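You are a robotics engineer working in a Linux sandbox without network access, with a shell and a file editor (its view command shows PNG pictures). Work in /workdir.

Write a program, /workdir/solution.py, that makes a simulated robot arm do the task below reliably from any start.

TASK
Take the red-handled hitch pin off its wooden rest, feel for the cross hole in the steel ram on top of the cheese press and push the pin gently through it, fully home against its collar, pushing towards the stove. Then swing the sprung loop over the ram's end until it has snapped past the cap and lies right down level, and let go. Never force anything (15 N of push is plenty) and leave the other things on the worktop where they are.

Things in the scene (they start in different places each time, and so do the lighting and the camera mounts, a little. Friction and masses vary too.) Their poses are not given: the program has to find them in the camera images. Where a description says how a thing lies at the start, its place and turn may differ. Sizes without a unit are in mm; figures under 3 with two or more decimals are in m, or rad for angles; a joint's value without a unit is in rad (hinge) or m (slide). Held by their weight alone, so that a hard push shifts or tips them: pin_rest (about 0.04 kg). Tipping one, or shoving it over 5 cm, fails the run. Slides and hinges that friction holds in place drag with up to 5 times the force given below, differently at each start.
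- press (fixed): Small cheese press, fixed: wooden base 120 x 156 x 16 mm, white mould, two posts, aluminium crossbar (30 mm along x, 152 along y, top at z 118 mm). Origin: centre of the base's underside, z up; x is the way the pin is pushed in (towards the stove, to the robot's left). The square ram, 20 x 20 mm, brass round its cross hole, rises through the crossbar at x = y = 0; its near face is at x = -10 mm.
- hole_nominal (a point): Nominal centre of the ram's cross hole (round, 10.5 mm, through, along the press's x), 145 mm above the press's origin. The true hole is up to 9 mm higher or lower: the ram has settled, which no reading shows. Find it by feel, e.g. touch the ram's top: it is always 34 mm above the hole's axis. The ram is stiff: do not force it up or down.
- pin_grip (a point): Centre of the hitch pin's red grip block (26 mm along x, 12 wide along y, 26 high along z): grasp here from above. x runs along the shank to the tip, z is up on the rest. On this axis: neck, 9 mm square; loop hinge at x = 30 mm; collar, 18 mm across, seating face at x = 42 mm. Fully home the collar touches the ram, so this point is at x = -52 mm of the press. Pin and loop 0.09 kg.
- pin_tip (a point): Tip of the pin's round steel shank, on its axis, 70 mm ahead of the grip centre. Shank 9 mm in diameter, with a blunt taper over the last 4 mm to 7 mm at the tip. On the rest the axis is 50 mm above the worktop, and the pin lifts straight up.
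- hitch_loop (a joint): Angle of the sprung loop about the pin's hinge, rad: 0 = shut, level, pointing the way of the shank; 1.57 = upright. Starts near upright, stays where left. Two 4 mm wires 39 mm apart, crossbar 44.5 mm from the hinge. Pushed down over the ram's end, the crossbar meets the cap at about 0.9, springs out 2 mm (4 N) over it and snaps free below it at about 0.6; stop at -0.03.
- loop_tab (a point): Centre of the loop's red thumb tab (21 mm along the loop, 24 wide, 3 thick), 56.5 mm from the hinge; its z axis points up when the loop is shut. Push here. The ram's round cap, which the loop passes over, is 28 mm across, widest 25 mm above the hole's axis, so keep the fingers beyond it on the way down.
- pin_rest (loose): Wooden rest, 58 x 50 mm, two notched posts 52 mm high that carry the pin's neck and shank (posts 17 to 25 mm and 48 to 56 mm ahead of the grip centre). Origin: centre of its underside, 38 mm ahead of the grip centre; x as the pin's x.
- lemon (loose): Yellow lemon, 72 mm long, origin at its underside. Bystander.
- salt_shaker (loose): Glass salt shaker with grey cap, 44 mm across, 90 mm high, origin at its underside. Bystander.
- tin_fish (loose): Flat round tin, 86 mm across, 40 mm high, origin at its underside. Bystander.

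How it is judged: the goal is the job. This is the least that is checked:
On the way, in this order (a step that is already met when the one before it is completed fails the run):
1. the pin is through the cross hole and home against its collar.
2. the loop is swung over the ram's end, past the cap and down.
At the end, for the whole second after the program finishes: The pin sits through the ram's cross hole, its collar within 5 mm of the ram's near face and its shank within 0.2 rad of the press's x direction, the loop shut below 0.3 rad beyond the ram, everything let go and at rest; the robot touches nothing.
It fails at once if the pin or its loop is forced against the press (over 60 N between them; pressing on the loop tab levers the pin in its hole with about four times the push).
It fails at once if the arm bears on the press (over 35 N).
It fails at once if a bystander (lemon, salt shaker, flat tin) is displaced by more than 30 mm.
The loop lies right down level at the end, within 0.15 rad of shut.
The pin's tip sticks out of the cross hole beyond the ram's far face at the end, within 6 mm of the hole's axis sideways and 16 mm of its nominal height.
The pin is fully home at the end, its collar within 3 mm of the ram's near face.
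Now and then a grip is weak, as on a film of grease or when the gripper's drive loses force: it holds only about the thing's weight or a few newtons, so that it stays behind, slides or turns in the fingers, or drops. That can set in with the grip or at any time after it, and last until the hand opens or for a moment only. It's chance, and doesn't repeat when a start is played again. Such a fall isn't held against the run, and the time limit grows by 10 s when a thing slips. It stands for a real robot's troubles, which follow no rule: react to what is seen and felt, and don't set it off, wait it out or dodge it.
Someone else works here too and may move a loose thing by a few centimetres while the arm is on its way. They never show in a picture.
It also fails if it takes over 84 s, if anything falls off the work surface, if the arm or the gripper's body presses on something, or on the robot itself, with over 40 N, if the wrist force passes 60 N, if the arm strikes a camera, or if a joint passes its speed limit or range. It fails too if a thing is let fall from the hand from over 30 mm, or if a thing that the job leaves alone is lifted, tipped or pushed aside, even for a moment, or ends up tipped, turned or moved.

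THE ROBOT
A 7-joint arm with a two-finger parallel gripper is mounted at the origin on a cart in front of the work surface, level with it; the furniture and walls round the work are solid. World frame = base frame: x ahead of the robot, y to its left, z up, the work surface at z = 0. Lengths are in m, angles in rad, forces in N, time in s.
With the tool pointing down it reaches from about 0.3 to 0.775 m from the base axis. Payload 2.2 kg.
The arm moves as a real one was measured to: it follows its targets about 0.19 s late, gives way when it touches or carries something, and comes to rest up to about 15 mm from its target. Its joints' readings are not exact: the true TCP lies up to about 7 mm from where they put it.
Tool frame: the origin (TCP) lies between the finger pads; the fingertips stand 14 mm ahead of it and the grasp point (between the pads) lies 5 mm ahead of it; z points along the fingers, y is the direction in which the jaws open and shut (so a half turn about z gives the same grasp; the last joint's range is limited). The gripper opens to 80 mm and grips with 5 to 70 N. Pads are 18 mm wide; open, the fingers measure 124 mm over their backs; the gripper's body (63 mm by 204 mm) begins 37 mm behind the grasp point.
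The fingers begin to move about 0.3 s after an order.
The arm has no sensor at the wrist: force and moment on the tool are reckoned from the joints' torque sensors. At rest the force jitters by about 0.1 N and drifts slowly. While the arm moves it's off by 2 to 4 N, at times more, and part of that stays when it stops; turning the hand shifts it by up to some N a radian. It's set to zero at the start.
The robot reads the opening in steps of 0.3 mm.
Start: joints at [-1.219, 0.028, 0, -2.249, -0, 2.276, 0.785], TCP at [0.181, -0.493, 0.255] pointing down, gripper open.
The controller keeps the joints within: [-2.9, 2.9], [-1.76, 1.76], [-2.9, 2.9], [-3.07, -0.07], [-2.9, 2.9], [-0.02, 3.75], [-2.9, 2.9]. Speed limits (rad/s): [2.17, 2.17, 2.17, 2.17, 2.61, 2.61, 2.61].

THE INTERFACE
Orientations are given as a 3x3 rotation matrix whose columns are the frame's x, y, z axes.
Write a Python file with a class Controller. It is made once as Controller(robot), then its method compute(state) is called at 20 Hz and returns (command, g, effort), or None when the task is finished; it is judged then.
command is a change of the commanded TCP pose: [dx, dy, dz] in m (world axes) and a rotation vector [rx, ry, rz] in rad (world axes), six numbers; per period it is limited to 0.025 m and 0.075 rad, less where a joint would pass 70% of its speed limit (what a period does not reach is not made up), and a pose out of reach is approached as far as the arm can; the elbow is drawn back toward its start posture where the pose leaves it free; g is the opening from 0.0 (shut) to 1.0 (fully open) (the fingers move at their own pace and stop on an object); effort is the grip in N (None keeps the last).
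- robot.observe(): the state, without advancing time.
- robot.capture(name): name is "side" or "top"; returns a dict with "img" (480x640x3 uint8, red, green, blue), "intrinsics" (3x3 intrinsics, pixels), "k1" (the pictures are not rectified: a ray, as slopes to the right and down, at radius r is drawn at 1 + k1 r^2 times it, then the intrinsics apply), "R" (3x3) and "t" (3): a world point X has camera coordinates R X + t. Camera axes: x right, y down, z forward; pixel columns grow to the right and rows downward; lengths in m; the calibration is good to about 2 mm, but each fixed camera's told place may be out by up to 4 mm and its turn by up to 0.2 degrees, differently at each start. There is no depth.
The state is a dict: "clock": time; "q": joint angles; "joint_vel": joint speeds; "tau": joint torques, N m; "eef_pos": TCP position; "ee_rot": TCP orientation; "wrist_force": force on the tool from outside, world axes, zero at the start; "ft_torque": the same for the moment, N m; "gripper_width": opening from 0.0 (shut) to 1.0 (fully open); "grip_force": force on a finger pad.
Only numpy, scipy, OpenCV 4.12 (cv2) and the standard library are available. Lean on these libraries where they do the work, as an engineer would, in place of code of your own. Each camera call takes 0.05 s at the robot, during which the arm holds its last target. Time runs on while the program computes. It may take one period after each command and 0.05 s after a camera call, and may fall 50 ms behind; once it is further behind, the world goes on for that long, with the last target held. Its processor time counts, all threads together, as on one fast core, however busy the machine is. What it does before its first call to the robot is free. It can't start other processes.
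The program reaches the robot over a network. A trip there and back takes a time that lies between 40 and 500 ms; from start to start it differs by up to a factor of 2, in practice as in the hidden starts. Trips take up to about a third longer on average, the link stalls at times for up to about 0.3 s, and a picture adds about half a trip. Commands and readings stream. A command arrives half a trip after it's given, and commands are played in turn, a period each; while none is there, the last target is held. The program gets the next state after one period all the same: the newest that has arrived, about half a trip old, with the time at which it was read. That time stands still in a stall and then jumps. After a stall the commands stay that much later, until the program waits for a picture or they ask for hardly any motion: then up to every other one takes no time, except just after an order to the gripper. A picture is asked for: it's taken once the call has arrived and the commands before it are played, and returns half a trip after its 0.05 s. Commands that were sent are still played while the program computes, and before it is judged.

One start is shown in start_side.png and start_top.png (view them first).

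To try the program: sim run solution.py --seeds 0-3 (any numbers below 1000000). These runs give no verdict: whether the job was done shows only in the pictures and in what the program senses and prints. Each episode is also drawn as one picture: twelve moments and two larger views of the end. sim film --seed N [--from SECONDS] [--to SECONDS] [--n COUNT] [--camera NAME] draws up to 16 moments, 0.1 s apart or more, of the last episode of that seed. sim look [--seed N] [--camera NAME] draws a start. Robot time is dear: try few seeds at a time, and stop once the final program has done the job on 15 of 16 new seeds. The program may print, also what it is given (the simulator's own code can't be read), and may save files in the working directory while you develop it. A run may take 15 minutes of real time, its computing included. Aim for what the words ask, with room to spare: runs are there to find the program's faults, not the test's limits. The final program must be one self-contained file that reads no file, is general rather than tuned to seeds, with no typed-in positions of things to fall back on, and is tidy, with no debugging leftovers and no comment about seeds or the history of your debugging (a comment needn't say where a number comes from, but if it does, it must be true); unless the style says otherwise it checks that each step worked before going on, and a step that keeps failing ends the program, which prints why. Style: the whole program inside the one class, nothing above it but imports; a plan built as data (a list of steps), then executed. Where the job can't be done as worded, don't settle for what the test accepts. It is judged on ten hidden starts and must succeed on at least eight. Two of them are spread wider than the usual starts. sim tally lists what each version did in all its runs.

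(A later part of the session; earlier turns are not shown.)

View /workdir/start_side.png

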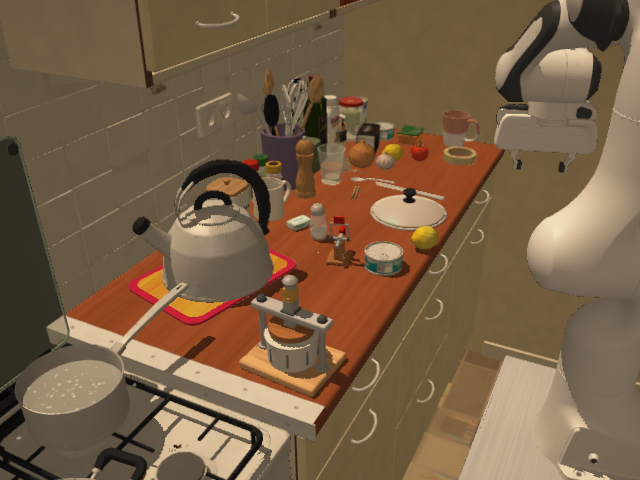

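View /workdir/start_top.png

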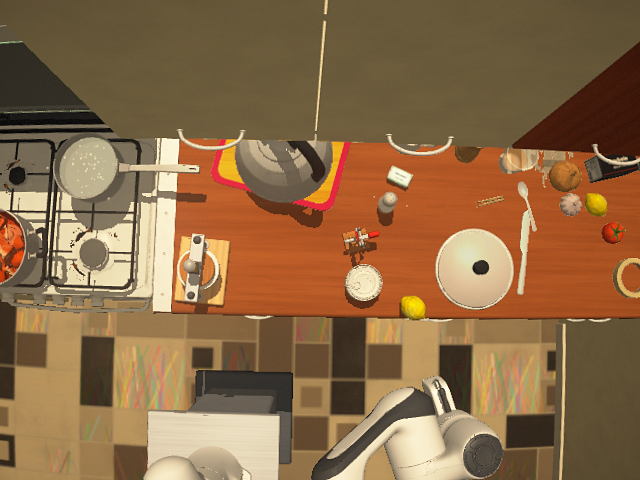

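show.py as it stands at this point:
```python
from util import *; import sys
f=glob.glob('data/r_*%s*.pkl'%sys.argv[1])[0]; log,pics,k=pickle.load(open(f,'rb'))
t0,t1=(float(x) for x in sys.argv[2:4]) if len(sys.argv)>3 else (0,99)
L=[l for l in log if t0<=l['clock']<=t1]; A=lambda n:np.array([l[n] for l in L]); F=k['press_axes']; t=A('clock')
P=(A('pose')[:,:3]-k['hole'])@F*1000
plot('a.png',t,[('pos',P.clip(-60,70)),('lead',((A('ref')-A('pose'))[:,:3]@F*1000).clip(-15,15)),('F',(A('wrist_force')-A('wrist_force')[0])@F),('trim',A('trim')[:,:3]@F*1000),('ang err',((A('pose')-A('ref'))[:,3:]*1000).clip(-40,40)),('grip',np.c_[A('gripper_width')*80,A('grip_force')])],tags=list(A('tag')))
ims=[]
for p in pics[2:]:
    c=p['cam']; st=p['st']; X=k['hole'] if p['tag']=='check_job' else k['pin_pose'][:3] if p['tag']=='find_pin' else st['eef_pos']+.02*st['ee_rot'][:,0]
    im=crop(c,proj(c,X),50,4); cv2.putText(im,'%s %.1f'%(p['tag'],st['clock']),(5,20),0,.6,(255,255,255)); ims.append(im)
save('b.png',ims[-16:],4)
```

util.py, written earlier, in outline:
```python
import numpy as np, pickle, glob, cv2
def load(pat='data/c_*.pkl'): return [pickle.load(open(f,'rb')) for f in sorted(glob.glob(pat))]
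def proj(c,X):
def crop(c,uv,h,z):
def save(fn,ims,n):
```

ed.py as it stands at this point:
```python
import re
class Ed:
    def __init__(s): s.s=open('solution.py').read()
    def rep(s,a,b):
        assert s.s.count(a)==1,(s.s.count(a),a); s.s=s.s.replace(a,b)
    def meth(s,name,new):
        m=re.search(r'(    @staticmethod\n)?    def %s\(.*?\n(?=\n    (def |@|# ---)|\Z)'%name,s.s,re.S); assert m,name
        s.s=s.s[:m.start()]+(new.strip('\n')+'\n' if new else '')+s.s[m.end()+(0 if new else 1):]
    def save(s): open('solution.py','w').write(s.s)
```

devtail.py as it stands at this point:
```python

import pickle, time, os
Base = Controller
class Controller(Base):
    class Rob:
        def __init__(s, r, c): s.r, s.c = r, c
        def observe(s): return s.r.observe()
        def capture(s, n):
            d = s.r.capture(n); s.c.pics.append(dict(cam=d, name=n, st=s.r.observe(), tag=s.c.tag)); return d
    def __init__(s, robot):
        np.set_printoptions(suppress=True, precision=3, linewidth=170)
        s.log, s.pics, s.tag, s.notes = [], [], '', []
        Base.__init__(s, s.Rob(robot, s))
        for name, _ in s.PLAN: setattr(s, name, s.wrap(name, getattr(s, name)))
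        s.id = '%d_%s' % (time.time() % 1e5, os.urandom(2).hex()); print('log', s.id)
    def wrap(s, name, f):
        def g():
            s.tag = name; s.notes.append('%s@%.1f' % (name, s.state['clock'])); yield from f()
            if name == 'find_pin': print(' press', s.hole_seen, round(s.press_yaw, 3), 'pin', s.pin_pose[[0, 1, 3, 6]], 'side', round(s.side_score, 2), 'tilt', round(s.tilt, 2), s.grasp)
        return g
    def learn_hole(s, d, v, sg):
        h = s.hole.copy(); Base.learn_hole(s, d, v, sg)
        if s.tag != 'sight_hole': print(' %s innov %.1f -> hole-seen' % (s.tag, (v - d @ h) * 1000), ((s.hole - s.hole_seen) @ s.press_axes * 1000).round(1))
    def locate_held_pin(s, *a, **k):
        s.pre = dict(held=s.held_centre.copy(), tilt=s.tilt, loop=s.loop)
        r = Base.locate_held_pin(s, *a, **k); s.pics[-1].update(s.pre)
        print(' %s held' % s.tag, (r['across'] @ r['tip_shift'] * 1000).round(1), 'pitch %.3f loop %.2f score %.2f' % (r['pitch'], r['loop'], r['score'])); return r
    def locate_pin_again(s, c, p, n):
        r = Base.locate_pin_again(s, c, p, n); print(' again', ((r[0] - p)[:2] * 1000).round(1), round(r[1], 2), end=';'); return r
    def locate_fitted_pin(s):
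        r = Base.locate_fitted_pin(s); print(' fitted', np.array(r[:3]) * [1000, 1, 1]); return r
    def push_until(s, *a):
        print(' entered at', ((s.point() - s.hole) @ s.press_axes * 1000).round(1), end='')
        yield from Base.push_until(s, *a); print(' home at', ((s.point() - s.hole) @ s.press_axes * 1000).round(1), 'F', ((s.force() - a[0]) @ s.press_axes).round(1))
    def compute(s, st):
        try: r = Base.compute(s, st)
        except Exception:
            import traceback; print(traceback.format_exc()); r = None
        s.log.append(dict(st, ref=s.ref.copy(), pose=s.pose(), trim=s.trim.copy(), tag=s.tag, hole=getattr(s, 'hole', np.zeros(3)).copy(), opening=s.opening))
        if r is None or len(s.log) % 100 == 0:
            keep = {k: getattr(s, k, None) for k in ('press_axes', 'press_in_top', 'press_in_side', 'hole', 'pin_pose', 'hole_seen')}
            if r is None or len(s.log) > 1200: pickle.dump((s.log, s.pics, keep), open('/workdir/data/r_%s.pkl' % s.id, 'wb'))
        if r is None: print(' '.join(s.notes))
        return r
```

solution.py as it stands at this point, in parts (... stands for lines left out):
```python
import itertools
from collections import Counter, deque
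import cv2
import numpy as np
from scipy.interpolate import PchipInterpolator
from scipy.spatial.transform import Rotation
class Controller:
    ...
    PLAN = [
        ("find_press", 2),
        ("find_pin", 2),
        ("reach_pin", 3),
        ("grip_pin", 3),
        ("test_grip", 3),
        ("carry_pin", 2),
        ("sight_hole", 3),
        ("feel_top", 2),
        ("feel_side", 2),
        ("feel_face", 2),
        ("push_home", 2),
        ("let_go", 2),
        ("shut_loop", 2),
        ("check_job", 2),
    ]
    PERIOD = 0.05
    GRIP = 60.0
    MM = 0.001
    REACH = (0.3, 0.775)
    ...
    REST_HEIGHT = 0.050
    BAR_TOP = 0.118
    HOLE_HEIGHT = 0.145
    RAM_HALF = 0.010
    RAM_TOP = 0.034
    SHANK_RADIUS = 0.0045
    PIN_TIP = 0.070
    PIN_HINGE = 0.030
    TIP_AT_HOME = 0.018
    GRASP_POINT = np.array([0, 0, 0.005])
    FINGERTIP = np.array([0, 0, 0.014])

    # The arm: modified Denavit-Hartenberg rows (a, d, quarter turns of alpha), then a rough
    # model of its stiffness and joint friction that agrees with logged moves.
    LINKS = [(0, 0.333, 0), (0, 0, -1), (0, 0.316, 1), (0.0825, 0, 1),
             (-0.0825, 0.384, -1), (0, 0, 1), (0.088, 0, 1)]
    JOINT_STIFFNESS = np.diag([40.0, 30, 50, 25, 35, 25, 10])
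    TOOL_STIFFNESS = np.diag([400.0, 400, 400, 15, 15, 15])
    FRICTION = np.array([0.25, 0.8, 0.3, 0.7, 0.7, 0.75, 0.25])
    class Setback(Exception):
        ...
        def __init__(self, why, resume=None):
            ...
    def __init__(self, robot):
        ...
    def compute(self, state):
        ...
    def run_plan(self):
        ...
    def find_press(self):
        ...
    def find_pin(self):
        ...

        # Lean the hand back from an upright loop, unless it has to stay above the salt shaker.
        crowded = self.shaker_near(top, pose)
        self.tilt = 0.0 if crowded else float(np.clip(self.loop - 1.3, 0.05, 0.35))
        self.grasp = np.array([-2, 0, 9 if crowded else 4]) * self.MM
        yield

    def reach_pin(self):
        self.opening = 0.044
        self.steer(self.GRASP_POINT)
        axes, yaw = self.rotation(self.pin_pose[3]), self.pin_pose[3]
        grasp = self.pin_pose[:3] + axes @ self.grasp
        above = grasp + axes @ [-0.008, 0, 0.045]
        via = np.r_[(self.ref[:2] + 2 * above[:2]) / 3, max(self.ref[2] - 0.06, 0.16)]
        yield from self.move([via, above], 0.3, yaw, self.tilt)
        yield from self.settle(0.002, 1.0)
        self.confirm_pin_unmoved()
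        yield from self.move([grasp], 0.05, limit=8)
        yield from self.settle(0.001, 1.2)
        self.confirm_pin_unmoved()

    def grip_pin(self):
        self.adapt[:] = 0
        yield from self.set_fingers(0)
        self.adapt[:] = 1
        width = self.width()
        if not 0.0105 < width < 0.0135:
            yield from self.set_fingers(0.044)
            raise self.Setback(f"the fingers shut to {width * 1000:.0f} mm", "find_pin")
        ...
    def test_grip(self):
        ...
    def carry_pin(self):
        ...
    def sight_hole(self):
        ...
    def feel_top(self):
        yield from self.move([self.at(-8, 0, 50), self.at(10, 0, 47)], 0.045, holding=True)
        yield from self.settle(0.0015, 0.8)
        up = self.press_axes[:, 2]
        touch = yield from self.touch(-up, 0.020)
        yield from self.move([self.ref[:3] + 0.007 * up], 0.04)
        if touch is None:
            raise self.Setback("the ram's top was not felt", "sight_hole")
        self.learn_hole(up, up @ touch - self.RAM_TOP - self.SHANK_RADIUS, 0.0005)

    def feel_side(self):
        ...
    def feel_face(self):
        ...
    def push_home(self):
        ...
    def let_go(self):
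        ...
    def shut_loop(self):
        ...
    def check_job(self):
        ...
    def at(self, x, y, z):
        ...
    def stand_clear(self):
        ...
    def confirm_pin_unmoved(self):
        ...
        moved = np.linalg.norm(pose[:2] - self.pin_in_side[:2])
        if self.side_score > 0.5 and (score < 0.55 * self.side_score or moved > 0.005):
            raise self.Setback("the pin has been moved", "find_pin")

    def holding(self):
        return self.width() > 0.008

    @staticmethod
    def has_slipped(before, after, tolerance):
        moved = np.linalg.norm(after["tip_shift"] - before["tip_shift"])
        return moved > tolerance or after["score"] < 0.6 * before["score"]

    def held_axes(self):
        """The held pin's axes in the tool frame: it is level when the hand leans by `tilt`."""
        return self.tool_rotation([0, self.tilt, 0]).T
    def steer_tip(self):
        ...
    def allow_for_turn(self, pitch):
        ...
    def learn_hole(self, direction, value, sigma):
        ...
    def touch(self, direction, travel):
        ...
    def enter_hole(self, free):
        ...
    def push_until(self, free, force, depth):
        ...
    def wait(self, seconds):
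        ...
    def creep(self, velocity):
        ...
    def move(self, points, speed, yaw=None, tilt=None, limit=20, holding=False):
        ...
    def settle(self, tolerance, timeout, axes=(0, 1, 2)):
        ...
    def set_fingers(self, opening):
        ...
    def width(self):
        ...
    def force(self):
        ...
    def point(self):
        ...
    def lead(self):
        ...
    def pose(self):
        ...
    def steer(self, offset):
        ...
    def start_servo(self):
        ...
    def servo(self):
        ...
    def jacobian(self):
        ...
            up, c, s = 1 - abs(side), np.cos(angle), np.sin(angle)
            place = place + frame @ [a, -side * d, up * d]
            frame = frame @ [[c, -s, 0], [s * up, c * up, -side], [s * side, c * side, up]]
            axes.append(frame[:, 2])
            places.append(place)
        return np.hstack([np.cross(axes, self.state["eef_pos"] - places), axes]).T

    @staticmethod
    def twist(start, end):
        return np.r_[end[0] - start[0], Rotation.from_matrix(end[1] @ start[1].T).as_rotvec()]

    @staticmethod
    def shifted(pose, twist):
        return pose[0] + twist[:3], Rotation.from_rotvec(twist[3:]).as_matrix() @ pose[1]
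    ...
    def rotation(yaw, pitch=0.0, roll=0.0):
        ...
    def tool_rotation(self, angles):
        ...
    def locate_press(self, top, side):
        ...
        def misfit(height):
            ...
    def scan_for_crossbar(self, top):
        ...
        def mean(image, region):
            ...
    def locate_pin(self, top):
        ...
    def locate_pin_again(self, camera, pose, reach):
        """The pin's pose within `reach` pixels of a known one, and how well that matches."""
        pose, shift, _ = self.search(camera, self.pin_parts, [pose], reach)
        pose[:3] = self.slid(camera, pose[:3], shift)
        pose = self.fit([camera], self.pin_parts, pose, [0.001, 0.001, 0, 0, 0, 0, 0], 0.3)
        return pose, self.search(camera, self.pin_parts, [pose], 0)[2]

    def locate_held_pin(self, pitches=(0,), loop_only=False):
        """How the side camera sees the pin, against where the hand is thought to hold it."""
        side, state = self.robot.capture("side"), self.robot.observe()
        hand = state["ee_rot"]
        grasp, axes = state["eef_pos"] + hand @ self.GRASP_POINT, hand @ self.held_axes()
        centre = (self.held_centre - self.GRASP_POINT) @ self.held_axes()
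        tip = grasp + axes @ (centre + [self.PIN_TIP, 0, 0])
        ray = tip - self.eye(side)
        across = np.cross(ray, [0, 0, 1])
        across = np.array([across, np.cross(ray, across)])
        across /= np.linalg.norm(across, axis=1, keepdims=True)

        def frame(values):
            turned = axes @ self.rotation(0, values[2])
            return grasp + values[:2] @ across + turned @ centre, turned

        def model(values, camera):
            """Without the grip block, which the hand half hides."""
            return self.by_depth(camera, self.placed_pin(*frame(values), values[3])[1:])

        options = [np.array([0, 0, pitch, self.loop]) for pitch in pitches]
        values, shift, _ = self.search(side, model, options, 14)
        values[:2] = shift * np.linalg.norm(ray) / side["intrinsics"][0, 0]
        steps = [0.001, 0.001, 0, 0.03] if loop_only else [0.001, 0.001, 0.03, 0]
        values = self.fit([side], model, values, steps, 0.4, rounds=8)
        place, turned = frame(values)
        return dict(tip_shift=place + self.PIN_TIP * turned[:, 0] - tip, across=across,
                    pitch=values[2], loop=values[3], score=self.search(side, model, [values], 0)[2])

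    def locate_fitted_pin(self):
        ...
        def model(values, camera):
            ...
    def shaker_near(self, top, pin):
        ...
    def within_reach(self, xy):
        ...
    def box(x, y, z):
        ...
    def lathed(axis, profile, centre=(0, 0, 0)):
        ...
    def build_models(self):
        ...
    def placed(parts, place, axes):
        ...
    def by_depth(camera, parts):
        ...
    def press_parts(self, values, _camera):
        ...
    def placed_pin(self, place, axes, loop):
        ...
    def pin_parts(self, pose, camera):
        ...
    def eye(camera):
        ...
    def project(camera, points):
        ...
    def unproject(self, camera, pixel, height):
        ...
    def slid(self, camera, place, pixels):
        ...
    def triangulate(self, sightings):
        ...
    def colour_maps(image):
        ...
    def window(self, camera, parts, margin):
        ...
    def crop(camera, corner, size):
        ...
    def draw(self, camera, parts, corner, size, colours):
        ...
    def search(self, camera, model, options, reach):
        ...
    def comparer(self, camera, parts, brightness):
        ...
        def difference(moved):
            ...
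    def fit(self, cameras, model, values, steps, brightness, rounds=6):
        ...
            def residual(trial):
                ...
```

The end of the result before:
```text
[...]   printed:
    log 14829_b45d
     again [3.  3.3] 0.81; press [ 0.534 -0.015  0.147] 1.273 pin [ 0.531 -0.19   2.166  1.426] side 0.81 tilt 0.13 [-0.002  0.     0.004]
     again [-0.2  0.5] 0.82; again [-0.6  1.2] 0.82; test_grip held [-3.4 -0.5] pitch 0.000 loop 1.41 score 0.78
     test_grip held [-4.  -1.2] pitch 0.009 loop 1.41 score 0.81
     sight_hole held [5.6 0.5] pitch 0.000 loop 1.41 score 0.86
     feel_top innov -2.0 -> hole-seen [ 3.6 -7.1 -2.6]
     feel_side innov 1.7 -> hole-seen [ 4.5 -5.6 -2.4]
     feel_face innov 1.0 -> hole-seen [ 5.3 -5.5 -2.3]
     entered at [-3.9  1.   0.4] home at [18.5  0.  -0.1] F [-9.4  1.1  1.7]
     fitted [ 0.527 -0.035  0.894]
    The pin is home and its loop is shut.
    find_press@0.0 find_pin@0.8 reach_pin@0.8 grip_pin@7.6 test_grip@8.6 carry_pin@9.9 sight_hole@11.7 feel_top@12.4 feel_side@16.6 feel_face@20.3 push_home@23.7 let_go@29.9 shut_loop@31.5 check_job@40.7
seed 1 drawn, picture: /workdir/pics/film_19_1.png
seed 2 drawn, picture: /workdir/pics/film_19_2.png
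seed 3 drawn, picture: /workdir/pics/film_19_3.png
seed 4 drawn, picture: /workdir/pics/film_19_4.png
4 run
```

```bash
cd /workdir; python3 show.py 2581 6 56; sim tally | tail -3
```

View /workdir/a.png

View /workdir/b.png

```text
version 3, dev.py: 2 runs, on seeds 0-1; peak wrist force 10 N, highest fall 2 mm, largest shift of a thing to be left alone 1 mm
version 4, dev.py: 4 runs, on seeds 1-4; peak wrist force 10 N, highest fall 2 mm, largest shift of a thing to be left alone 4 mm
The program as it stands hasn't run.
```

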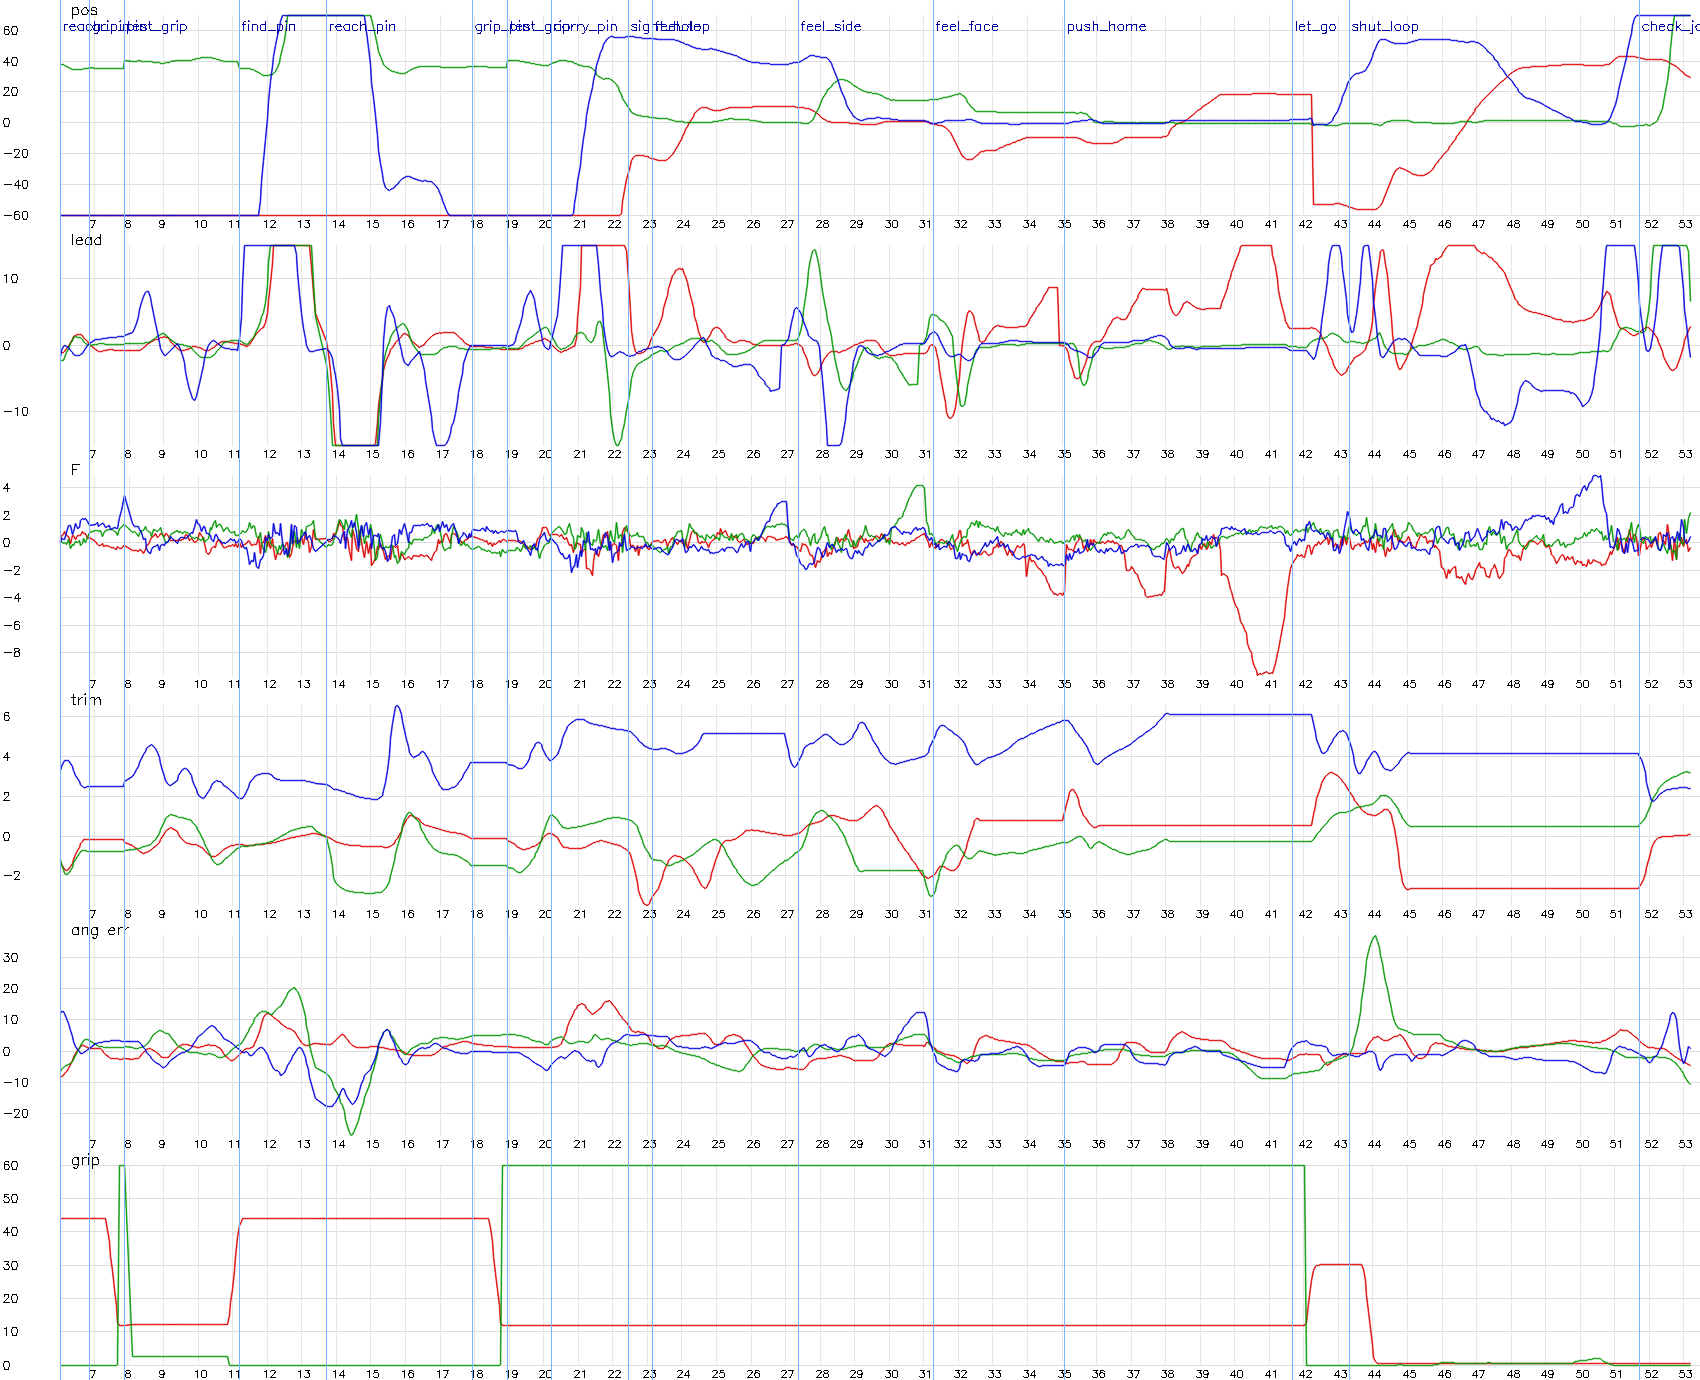

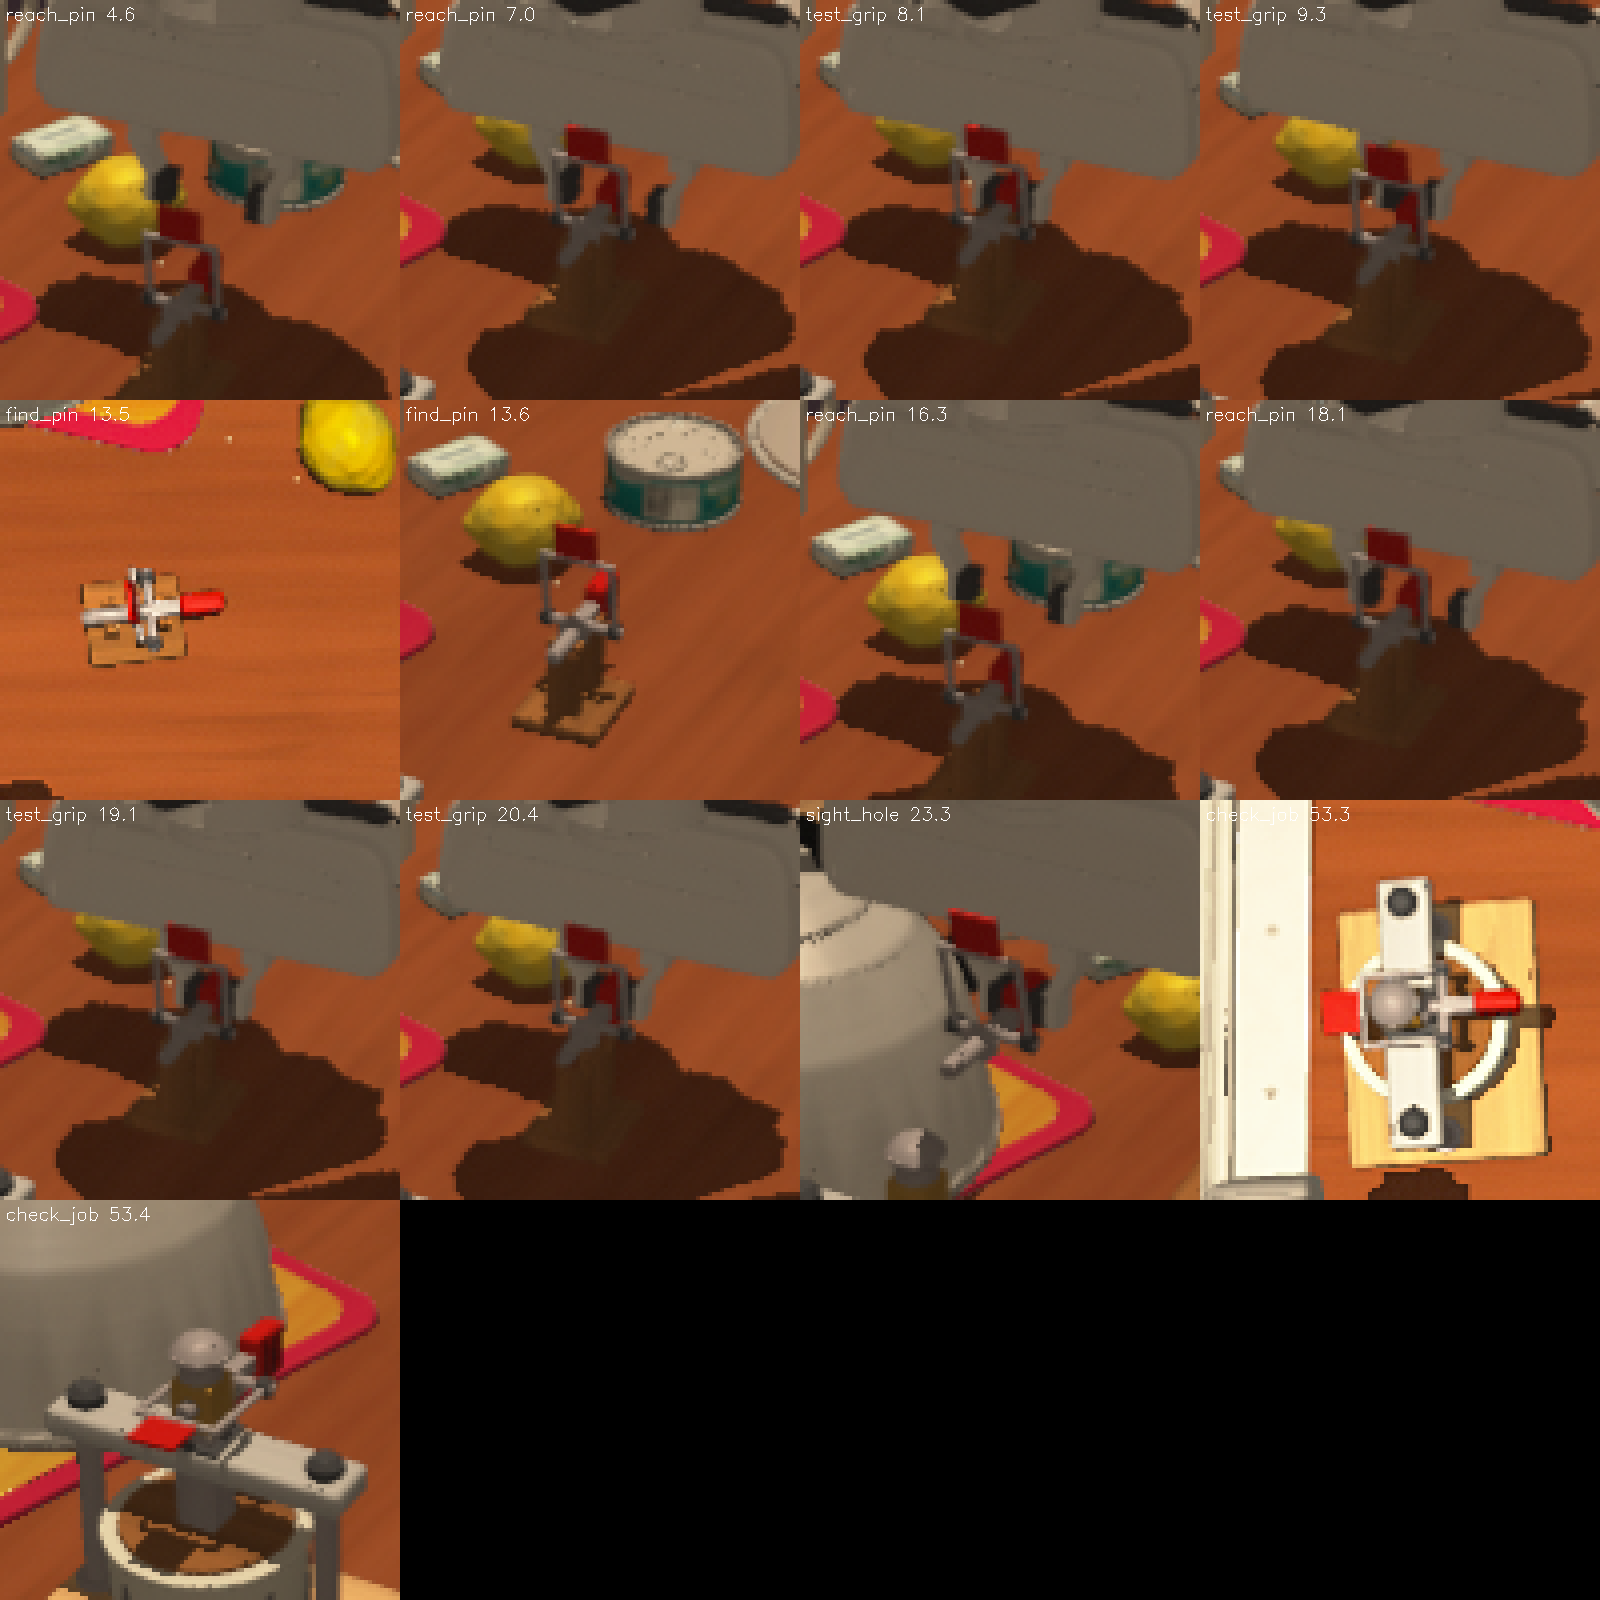

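```bash
cd /workdir; cat > t11.py <<'E'
from util import *; from solution import Controller; import time,sys
np.set_printoptions(suppress=True,precision=1,linewidth=160)
v=Controller(None); box=v.box
def gripper(w,ret=False):
    h=w*500; out=[]
    for s in(-1,1):
        out.append([('pad',box((-8.5,8.5),(h*s,(h+4)*s),(-4,14))),('finger',np.r_[box((-8.5,8.5),((h+4)*s,(h+9)*s),(14,)),box((-9,9),((h+4)*s,(h+14)*s),(-6,))]),
          ('finger',np.r_[box((-9,9),((h+4)*s,(h+14)*s),(-6,)),box((-10,10),((h+10)*s,(h+26)*s),(-32,))])])
    return sum(out,[])
ims=[]
for f in sorted(glob.glob('data/r_*.pkl'))[-int(sys.argv[1]):]:
    log,pics,k=pickle.load(open(f,'rb'))
    for p in [p for p in pics if p['tag']=='reach_pin'][:1]:
        side,st=p['cam'],p['st']; tcp,hand=st['eef_pos'],st['ee_rot']; G=gripper(st['gripper_width']*.08)
        ray=tcp-v.eye(side); ac=np.cross(ray,[0,0,1]); ac=np.array([ac,np.cross(ray,ac)]); ac/=np.linalg.norm(ac,axis=1,keepdims=True)
        model=lambda x,c:v.by_depth(c,v.placed(G,tcp+x@ac,hand))
        parts=model(np.zeros(2),side); corner,size=v.window(side,parts,2)
        T=v.draw(side,parts,corner,size,dict(pad=(255,0),finger=(0,255)))
        im=v.crop(side,corner-12,size+24); _,grey=v.colour_maps(im); dark=grey*((60-im.max(2).astype('f'))/20).clip(0,1)
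        sc=cv2.matchTemplate(dark,T[...,0]/T[...,0].sum(),cv2.TM_CCORR)+cv2.matchTemplate(grey-dark,T[...,1]/T[...,1].sum(),cv2.TM_CCORR)
        _,s,_,b=cv2.minMaxLoc(sc); x0=np.subtract(b,12)*np.linalg.norm(ray)/640
        x=v.fit([side],model,x0,[.001,.001],.9)
        # where the pin would be in the hand
        q,_=v.locate_pin_again(side,k['pin_pose'],14); need=ac@(q[:3]-k['pin_pose'][:3])-x
        g=[p for p in pics if p['tag']=='test_grip'][0]; q2,_=v.locate_pin_again(g['cam'],q,6)
        print(f[-8:-4],round(s,2),x0*1e3,x*1e3,'correction',need*1e3,'pin pushed',ac@(q2-q)[:3]*1e3)
        u=np.round(proj(side,tcp)); im=crop(side,u,35,7)
        for m,pts in model(x,side): cv2.polylines(im,[cv2.convexHull(((proj(side,pts)-u+35.5)*7).astype(np.int32))],True,(0,255,0) if m=='pad' else (0,100,255),1)
        ims+=[crop(side,u,35,7),im]
save('a.png',ims[:12],4)
E
python3 t11.py 5
```

View /workdir/a.png

```text
0170 1.31 [ 0.  -2.3] [-2.   1.7] correction [ 2.3 -4.6] pin pushed [1.7 0.5]
1d55 1.2 [-6.8  6.8] [-8.6  9.1] correction [ 6.9 -5.1] pin pushed [-3.2 -0.3]
2581 1.44 [-2.2 -2.2] [-2.1 -1.5] correction [1.3 0.6] pin pushed [-0.2 -0. ]
f02e 1.34 [0. 0.] [-1.7  2.8] correction [ 2.1 -5.7] pin pushed [2.2 0.8]
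b45d 1.11 [-2.1  6.2] [-1.6 11.2] correction [ -0.5 -10.3] pin pushed [-0.7  0.6]
```

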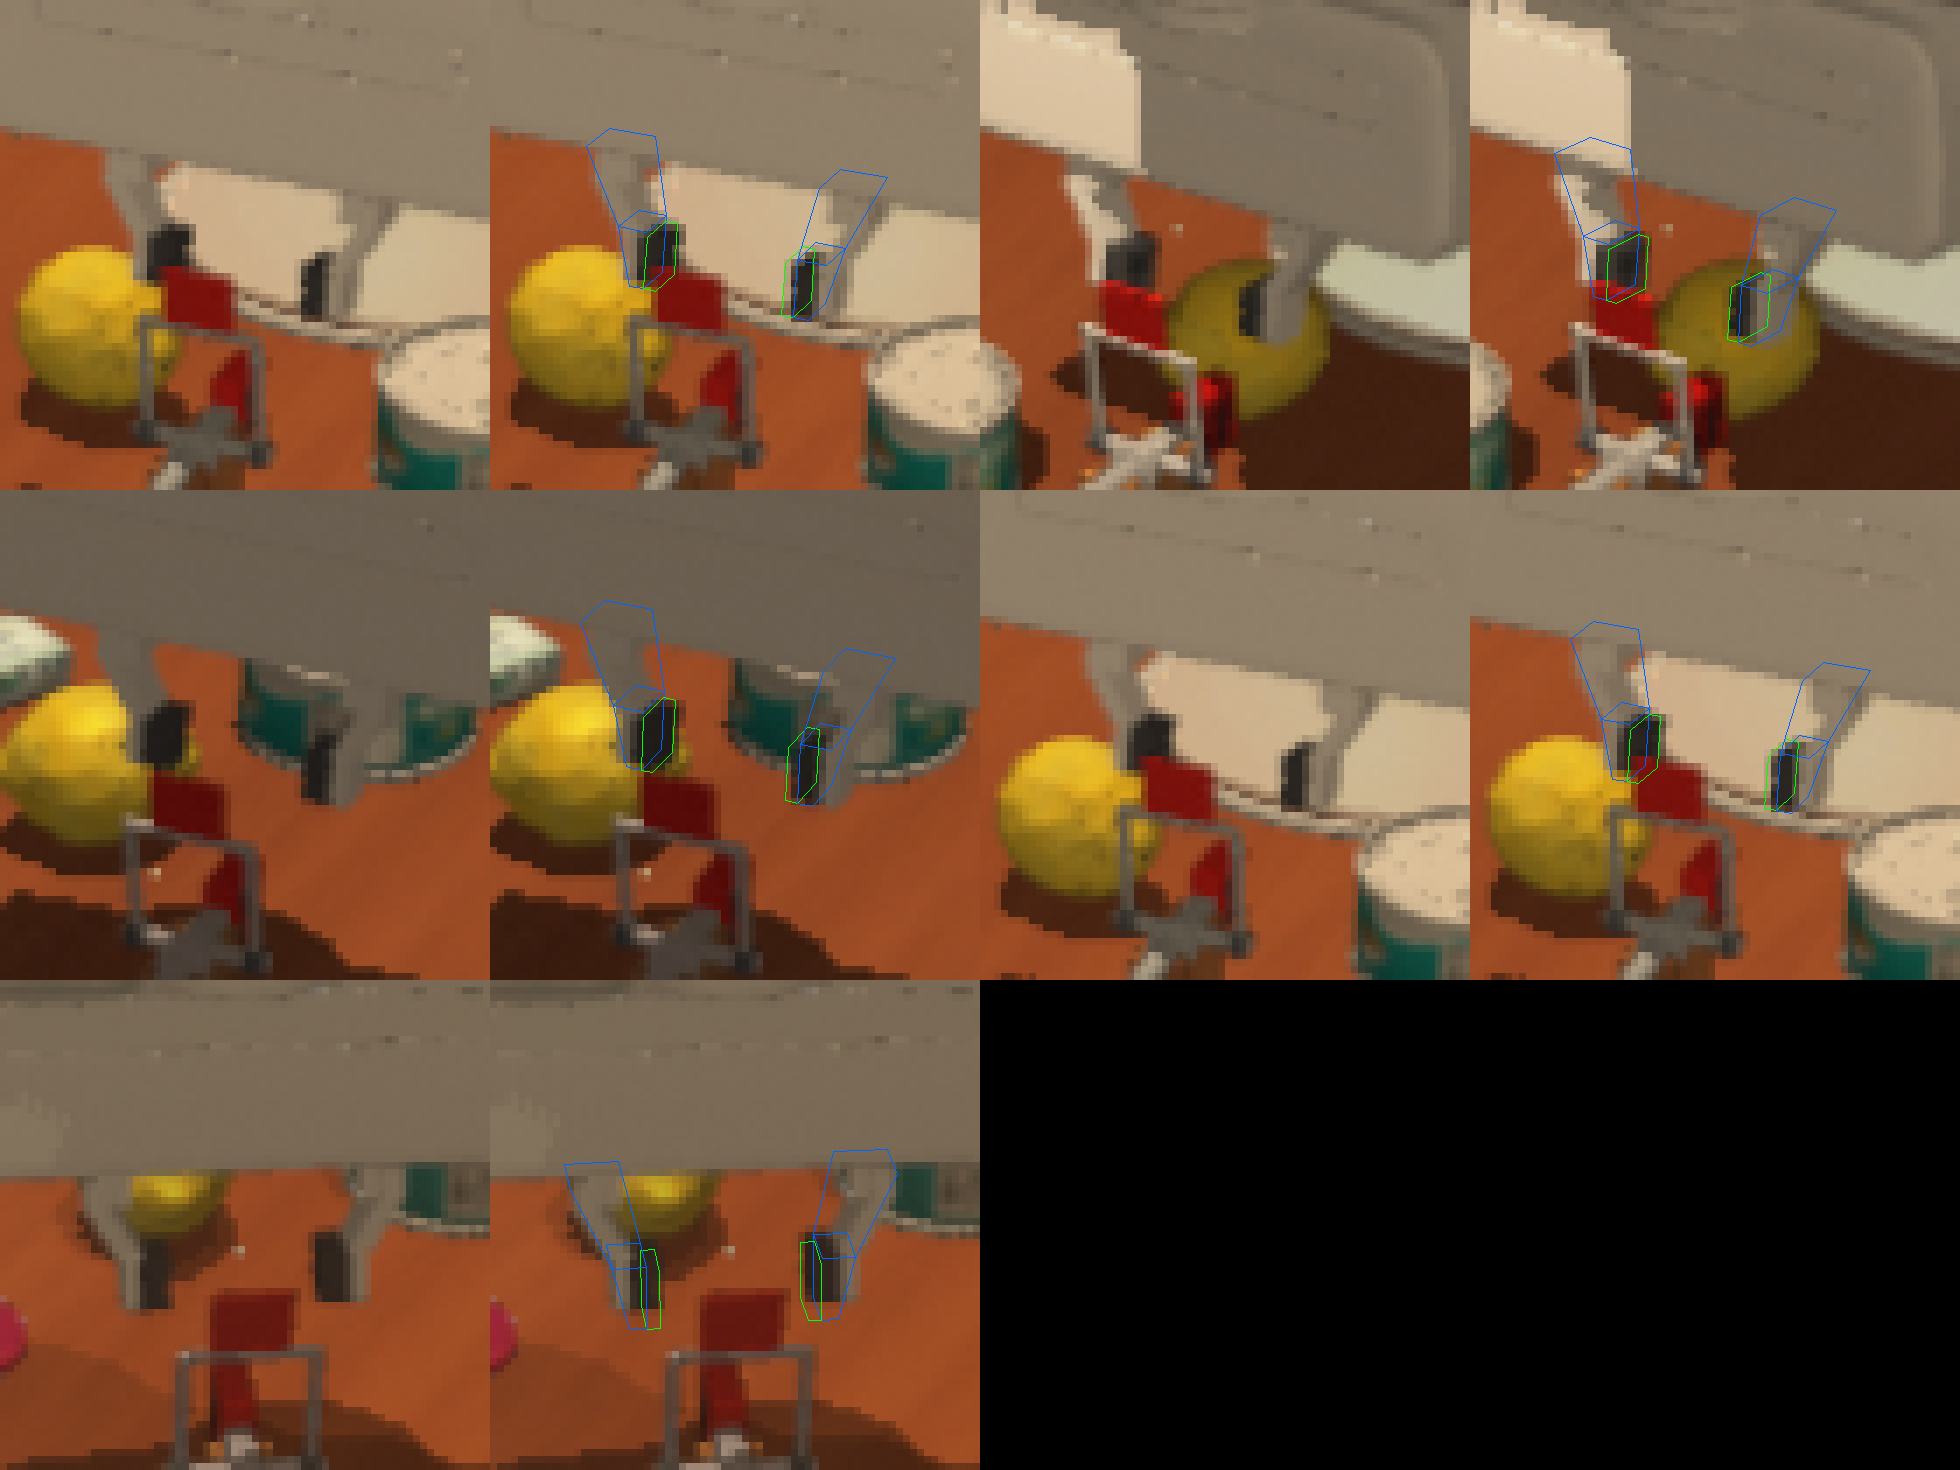

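```bash
cd /workdir; python3 - <<'E'
s=open('t11.py').read()
a=s.index("        out.append("); b=s.index("    return sum")
s=s[:a]+"""        out.append([('pad',box((-8.5,8.5),((h+.5)*s,(h+8)*s),(-4,13))),('finger',box((-9,9),((h+8)*s,(h+14)*s),(-6,13.5))),
          ('finger',np.r_[box((-9,9),((h+7)*s,(h+14)*s),(-6,)),box((-10,10),((h+12)*s,(h+24)*s),(-20,))])])
"""+s[b:]
s=s.replace("model=lambda x,c:v.by_depth(c,v.placed(G,tcp+x@ac,hand))","q,_=v.locate_pin_again(side,k['pin_pose'],14); model=lambda x,c:v.by_depth(c,v.placed(G,tcp+x@ac,hand))+v.pin_parts(q,c)")
s=s.replace("parts=model(np.zeros(2),side)","parts=v.by_depth(side,v.placed(G,tcp,hand))")
open('t11.py','w').write(s)
E
python3 t11.py 5
```

View /workdir/a.png

```text
0170 1.36 [0. 0.] [0.1 2.6] correction [ 0.3 -5.6] pin pushed [1.7 0.5]
1d55 1.17 [-9.1  6.8] [-9.   9.4] correction [ 7.3 -5.4] pin pushed [-3.2 -0.3]
2581 1.51 [ 0.  -2.2] [-0.7 -1.1] correction [-0.1  0.1] pin pushed [-0.2 -0. ]
f02e 1.38 [0. 0.] [-0.3  2.8] correction [ 0.7 -5.8] pin pushed [2.2 0.8]
b45d 1.21 [-2.1  6.2] [-1.3  7.5] correction [-0.8 -6.6] pin pushed [-0.7  0.6]
```

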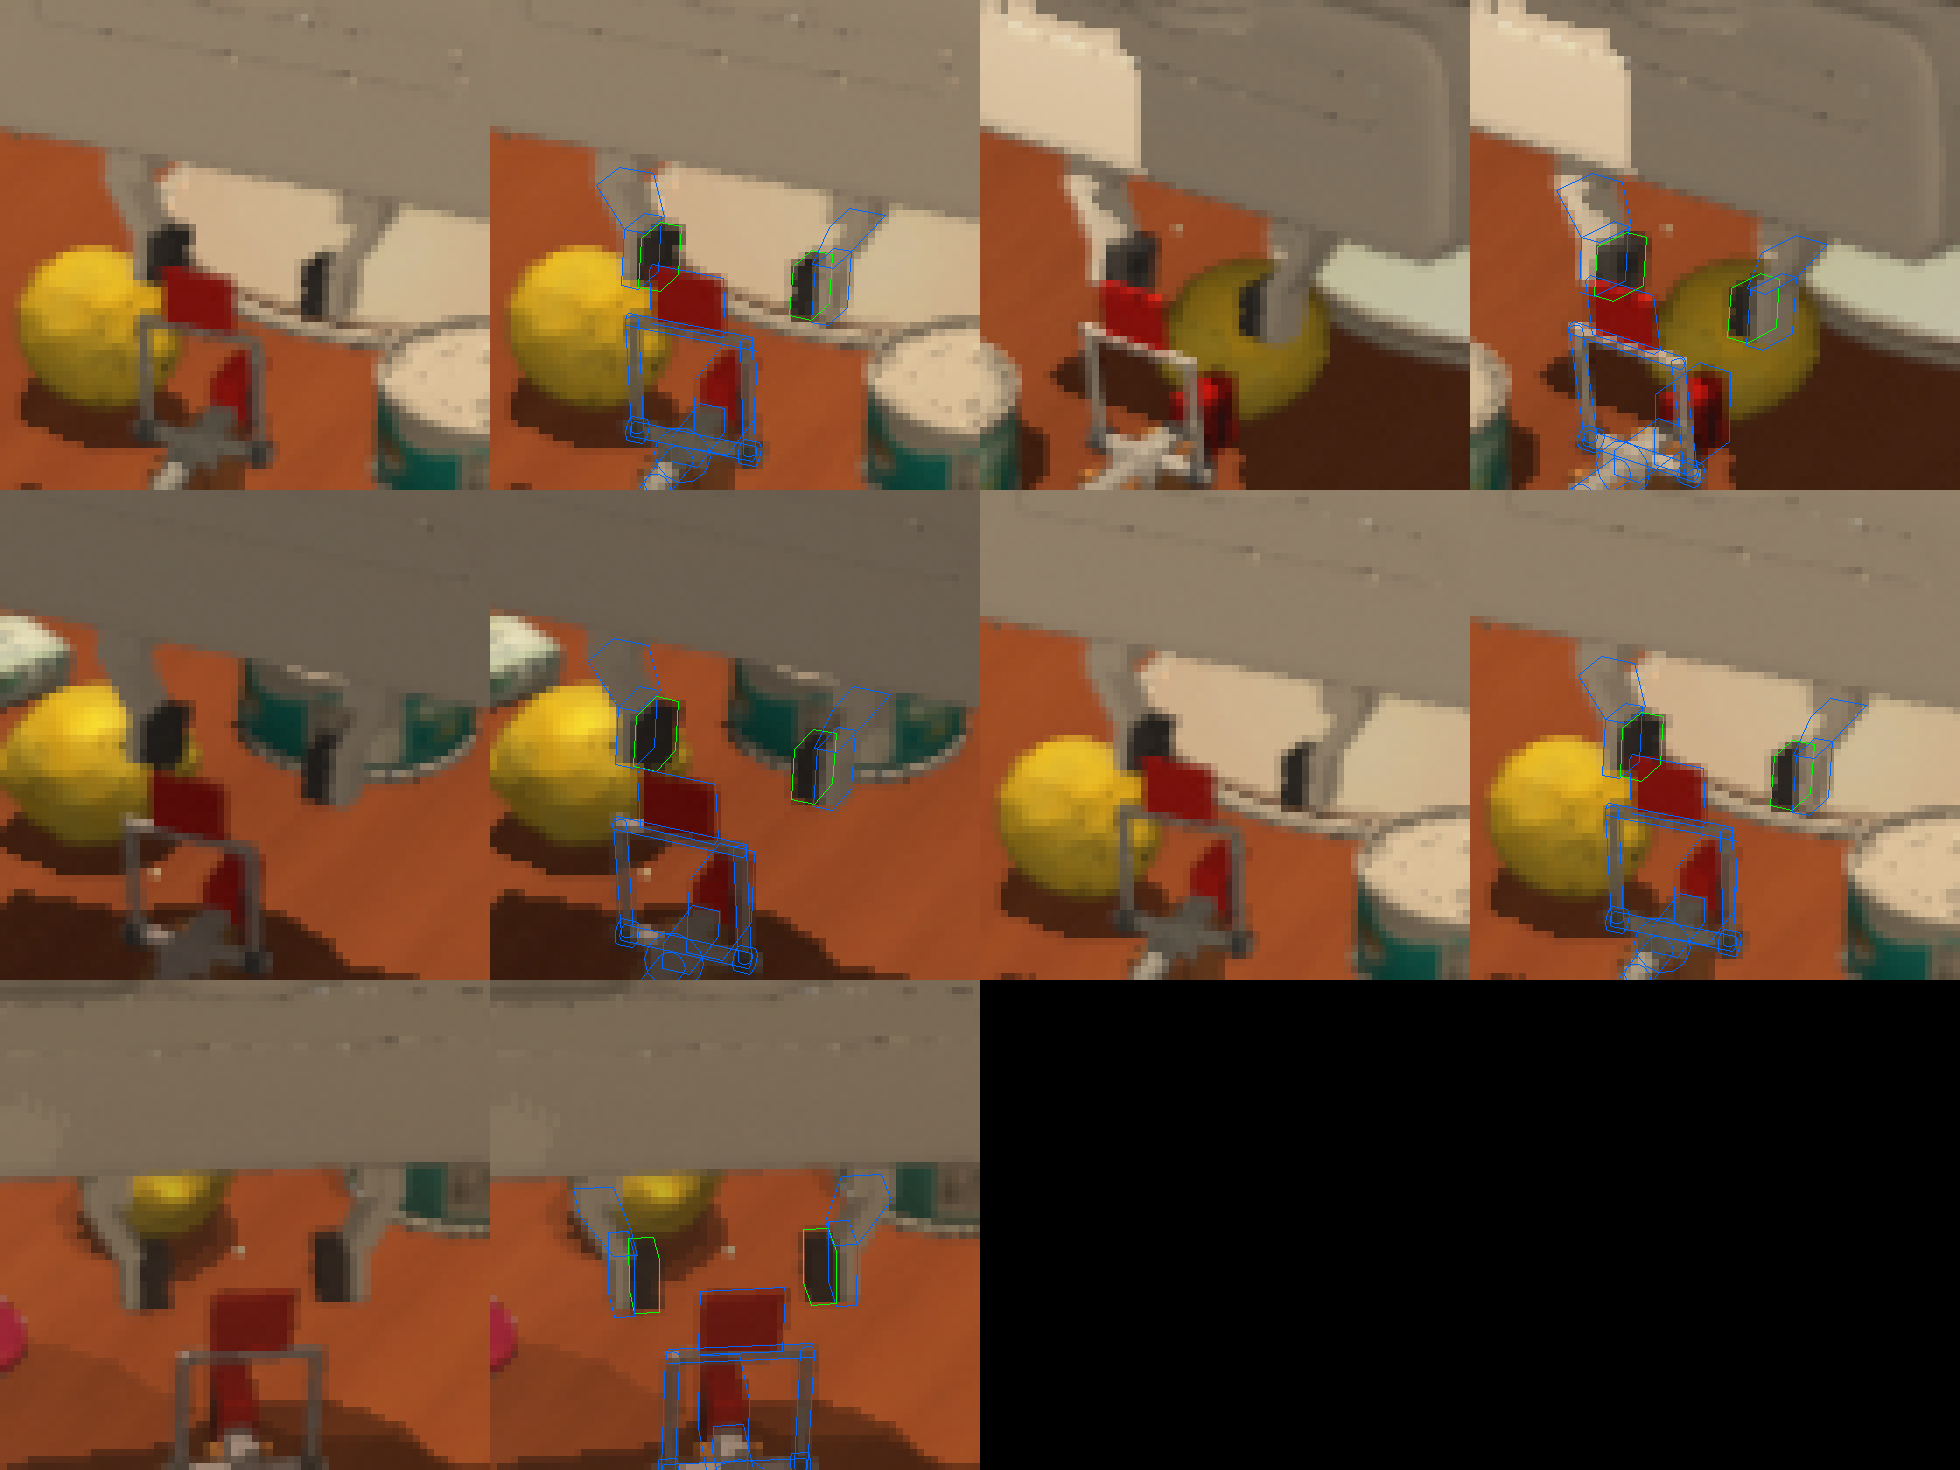

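```bash
cd /workdir; python3 - <<'E'
from ed import Ed
e=Ed()
e.meth('reach_pin','''
    def reach_pin(self):
        self.opening = 0.044
        self.steer(self.GRASP_POINT)
        axes, yaw = self.rotation(self.pin_pose[3]), self.pin_pose[3]
        grasp = self.pin_pose[:3] + axes @ self.grasp
        above = grasp + axes @ [-0.008, 0, 0.052]
        via = np.r_[(self.ref[:2] + 2 * above[:2]) / 3, max(self.ref[2] - 0.06, 0.16)]
        yield from self.move([via, above], 0.3, yaw, self.tilt)
        yield from self.settle(0.002, 1.0)
        side = self.robot.capture("side")
        self.confirm_pin_unmoved(side)
        grasp += self.aiming_error(side)
        yield from self.move([grasp + [0, 0, 0.025], grasp], 0.06, limit=8)
        yield from self.settle(0.001, 1.2)
        self.confirm_pin_unmoved(self.robot.capture("side"))
''')
e.meth('confirm_pin_unmoved','''
    def confirm_pin_unmoved(self, side):
        pose, score = self.locate_pin_again(side, self.pin_in_side, 4)
        moved = np.linalg.norm(pose[:2] - self.pin_in_side[:2])
        if self.side_score > 0.5 and (score < 0.55 * self.side_score or moved > 0.005):
            raise self.Setback("the pin has been moved", "find_pin")

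    def aiming_error(self, side):
        """What to add to the pin's place so that the side camera sees the pads line up with it."""
        shift, across, score = self.locate_fingers(side)
        if score < 0.9 or self.side_score < 0.5:
            return np.zeros(3)
        error = across @ (self.pin_in_side[:3] - self.pin_pose[:3]) - shift
        return 0.9 * error.clip(-0.01, 0.01) @ across
''')
e.rep('''        ray = tip - self.eye(side)
        across = np.cross(ray, [0, 0, 1])
        across = np.array([across, np.cross(ray, across)])
        across /= np.linalg.norm(across, axis=1, keepdims=True)
''','''        across, pixel = self.picture_plane(side, tip)
''')
e.rep('values[:2] = shift * np.linalg.norm(ray) / side["intrinsics"][0, 0]','values[:2] = shift * pixel')
e.rep('''    def locate_held_pin(self''','''    def locate_fingers(self, side):
        """How far the open fingers are seen from their readings, along which axes, and a score."""
        state = self.robot.observe()
        fingers = self.open_fingers(self.width() / 2 / self.MM)
        across, pixel = self.picture_plane(side, state["eef_pos"])

        def hand(shift):
            place = state["eef_pos"] + shift @ across
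            return self.by_depth(side, self.placed(fingers, place, state["ee_rot"]))

        parts = hand(np.zeros(2))
        corner, size = self.window(side, parts, 2)
        drawn = self.draw(side, parts, corner, size, dict(pad=(255, 0), finger=(0, 255)))
        area = self.crop(side, corner - 10, size + 20)
        _, grey = self.colour_maps(area)
        dark = grey * ((70 - np.float32(area.max(axis=2))) / 30).clip(0, 1)
        match = sum(cv2.matchTemplate(seen, drawn[..., i] / drawn[..., i].sum(), cv2.TM_CCORR)
                    for i, seen in enumerate((dark, grey - dark)))
        _, score, _, best = cv2.minMaxLoc(match)
        pin = self.pin_parts(self.pin_in_side, side)
        shift = self.fit([side], lambda shift, _: hand(shift) + pin, np.subtract(best, 10) * pixel,
                         [0.001, 0.001], 0.9)
        return shift, across, score

    def locate_held_pin(self''')
e.rep('''    @staticmethod
    def placed(''','''    def open_fingers(self, half):
        """The ends of the fingers in the tool frame, `half` mm to either side."""
        parts = []
        for s in (-1, 1):
            def span(inner, outer):
                return (half + inner) * s, (half + outer) * s
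            parts += [("pad", self.box((-8.5, 8.5), span(0.5, 8), (-4, 13))),
                      ("finger", self.box((-9, 9), span(8, 14), (-6, 13.5))),
                      ("finger", np.r_[self.box((-9, 9), span(7, 14), (-6,)),
                                       self.box((-10, 10), span(12, 24), (-20,))])]
        return parts

    @staticmethod
    def placed(''')
e.rep('''    def slid(''','''    def picture_plane(self, camera, place):
        """The directions right and down across the line of sight to a place, and a pixel's size."""
        ray = place - self.eye(camera)
        right = np.cross(ray, [0, 0, 1])
        across = np.array([right, np.cross(ray, right)])
        return (across / np.linalg.norm(across, axis=1, keepdims=True),
                np.linalg.norm(ray) / camera["intrinsics"][0, 0])

    def slid(''')
e.rep("up @ touch - self.RAM_TOP - self.SHANK_RADIUS, 0.0005)","up @ touch - self.RAM_TOP - self.SHANK_RADIUS + self.PAD_GIVE, 0.0005)")
e.rep("    GRASP_POINT =","    PAD_GIVE = 0.0007  # how far a touch from below lifts the held pin's tip\n    GRASP_POINT =")
e.save()
s=open('devtail.py').read()
s=s.replace("    def locate_fitted_pin","""    def locate_fingers(s, c):
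        r = Base.locate_fingers(s, c); print(' fingers', (r[0] * 1000).round(1), round(r[2], 2), end=';'); return r
    def aiming_error(s, c):
        r = Base.aiming_error(s, c); print(' aim', (r @ s.rotation(s.pin_pose[3]) * 1000).round(1), end=';'); return r
    def locate_fitted_pin""")
open('devtail.py','w').write(s)
E
for s in 119 120 121 122 123 124 125 126 127 128 129 130; do f=$(sim look --seed $s --camera top | cut -d' ' -f2); for k in 23 27 29 3 41; do cmp -s $f pics/look_$k.png && echo seed $s = look_$k; done; done
```

```text
seed 123 = look_23
seed 125 = look_29
seed 128 = look_27
```

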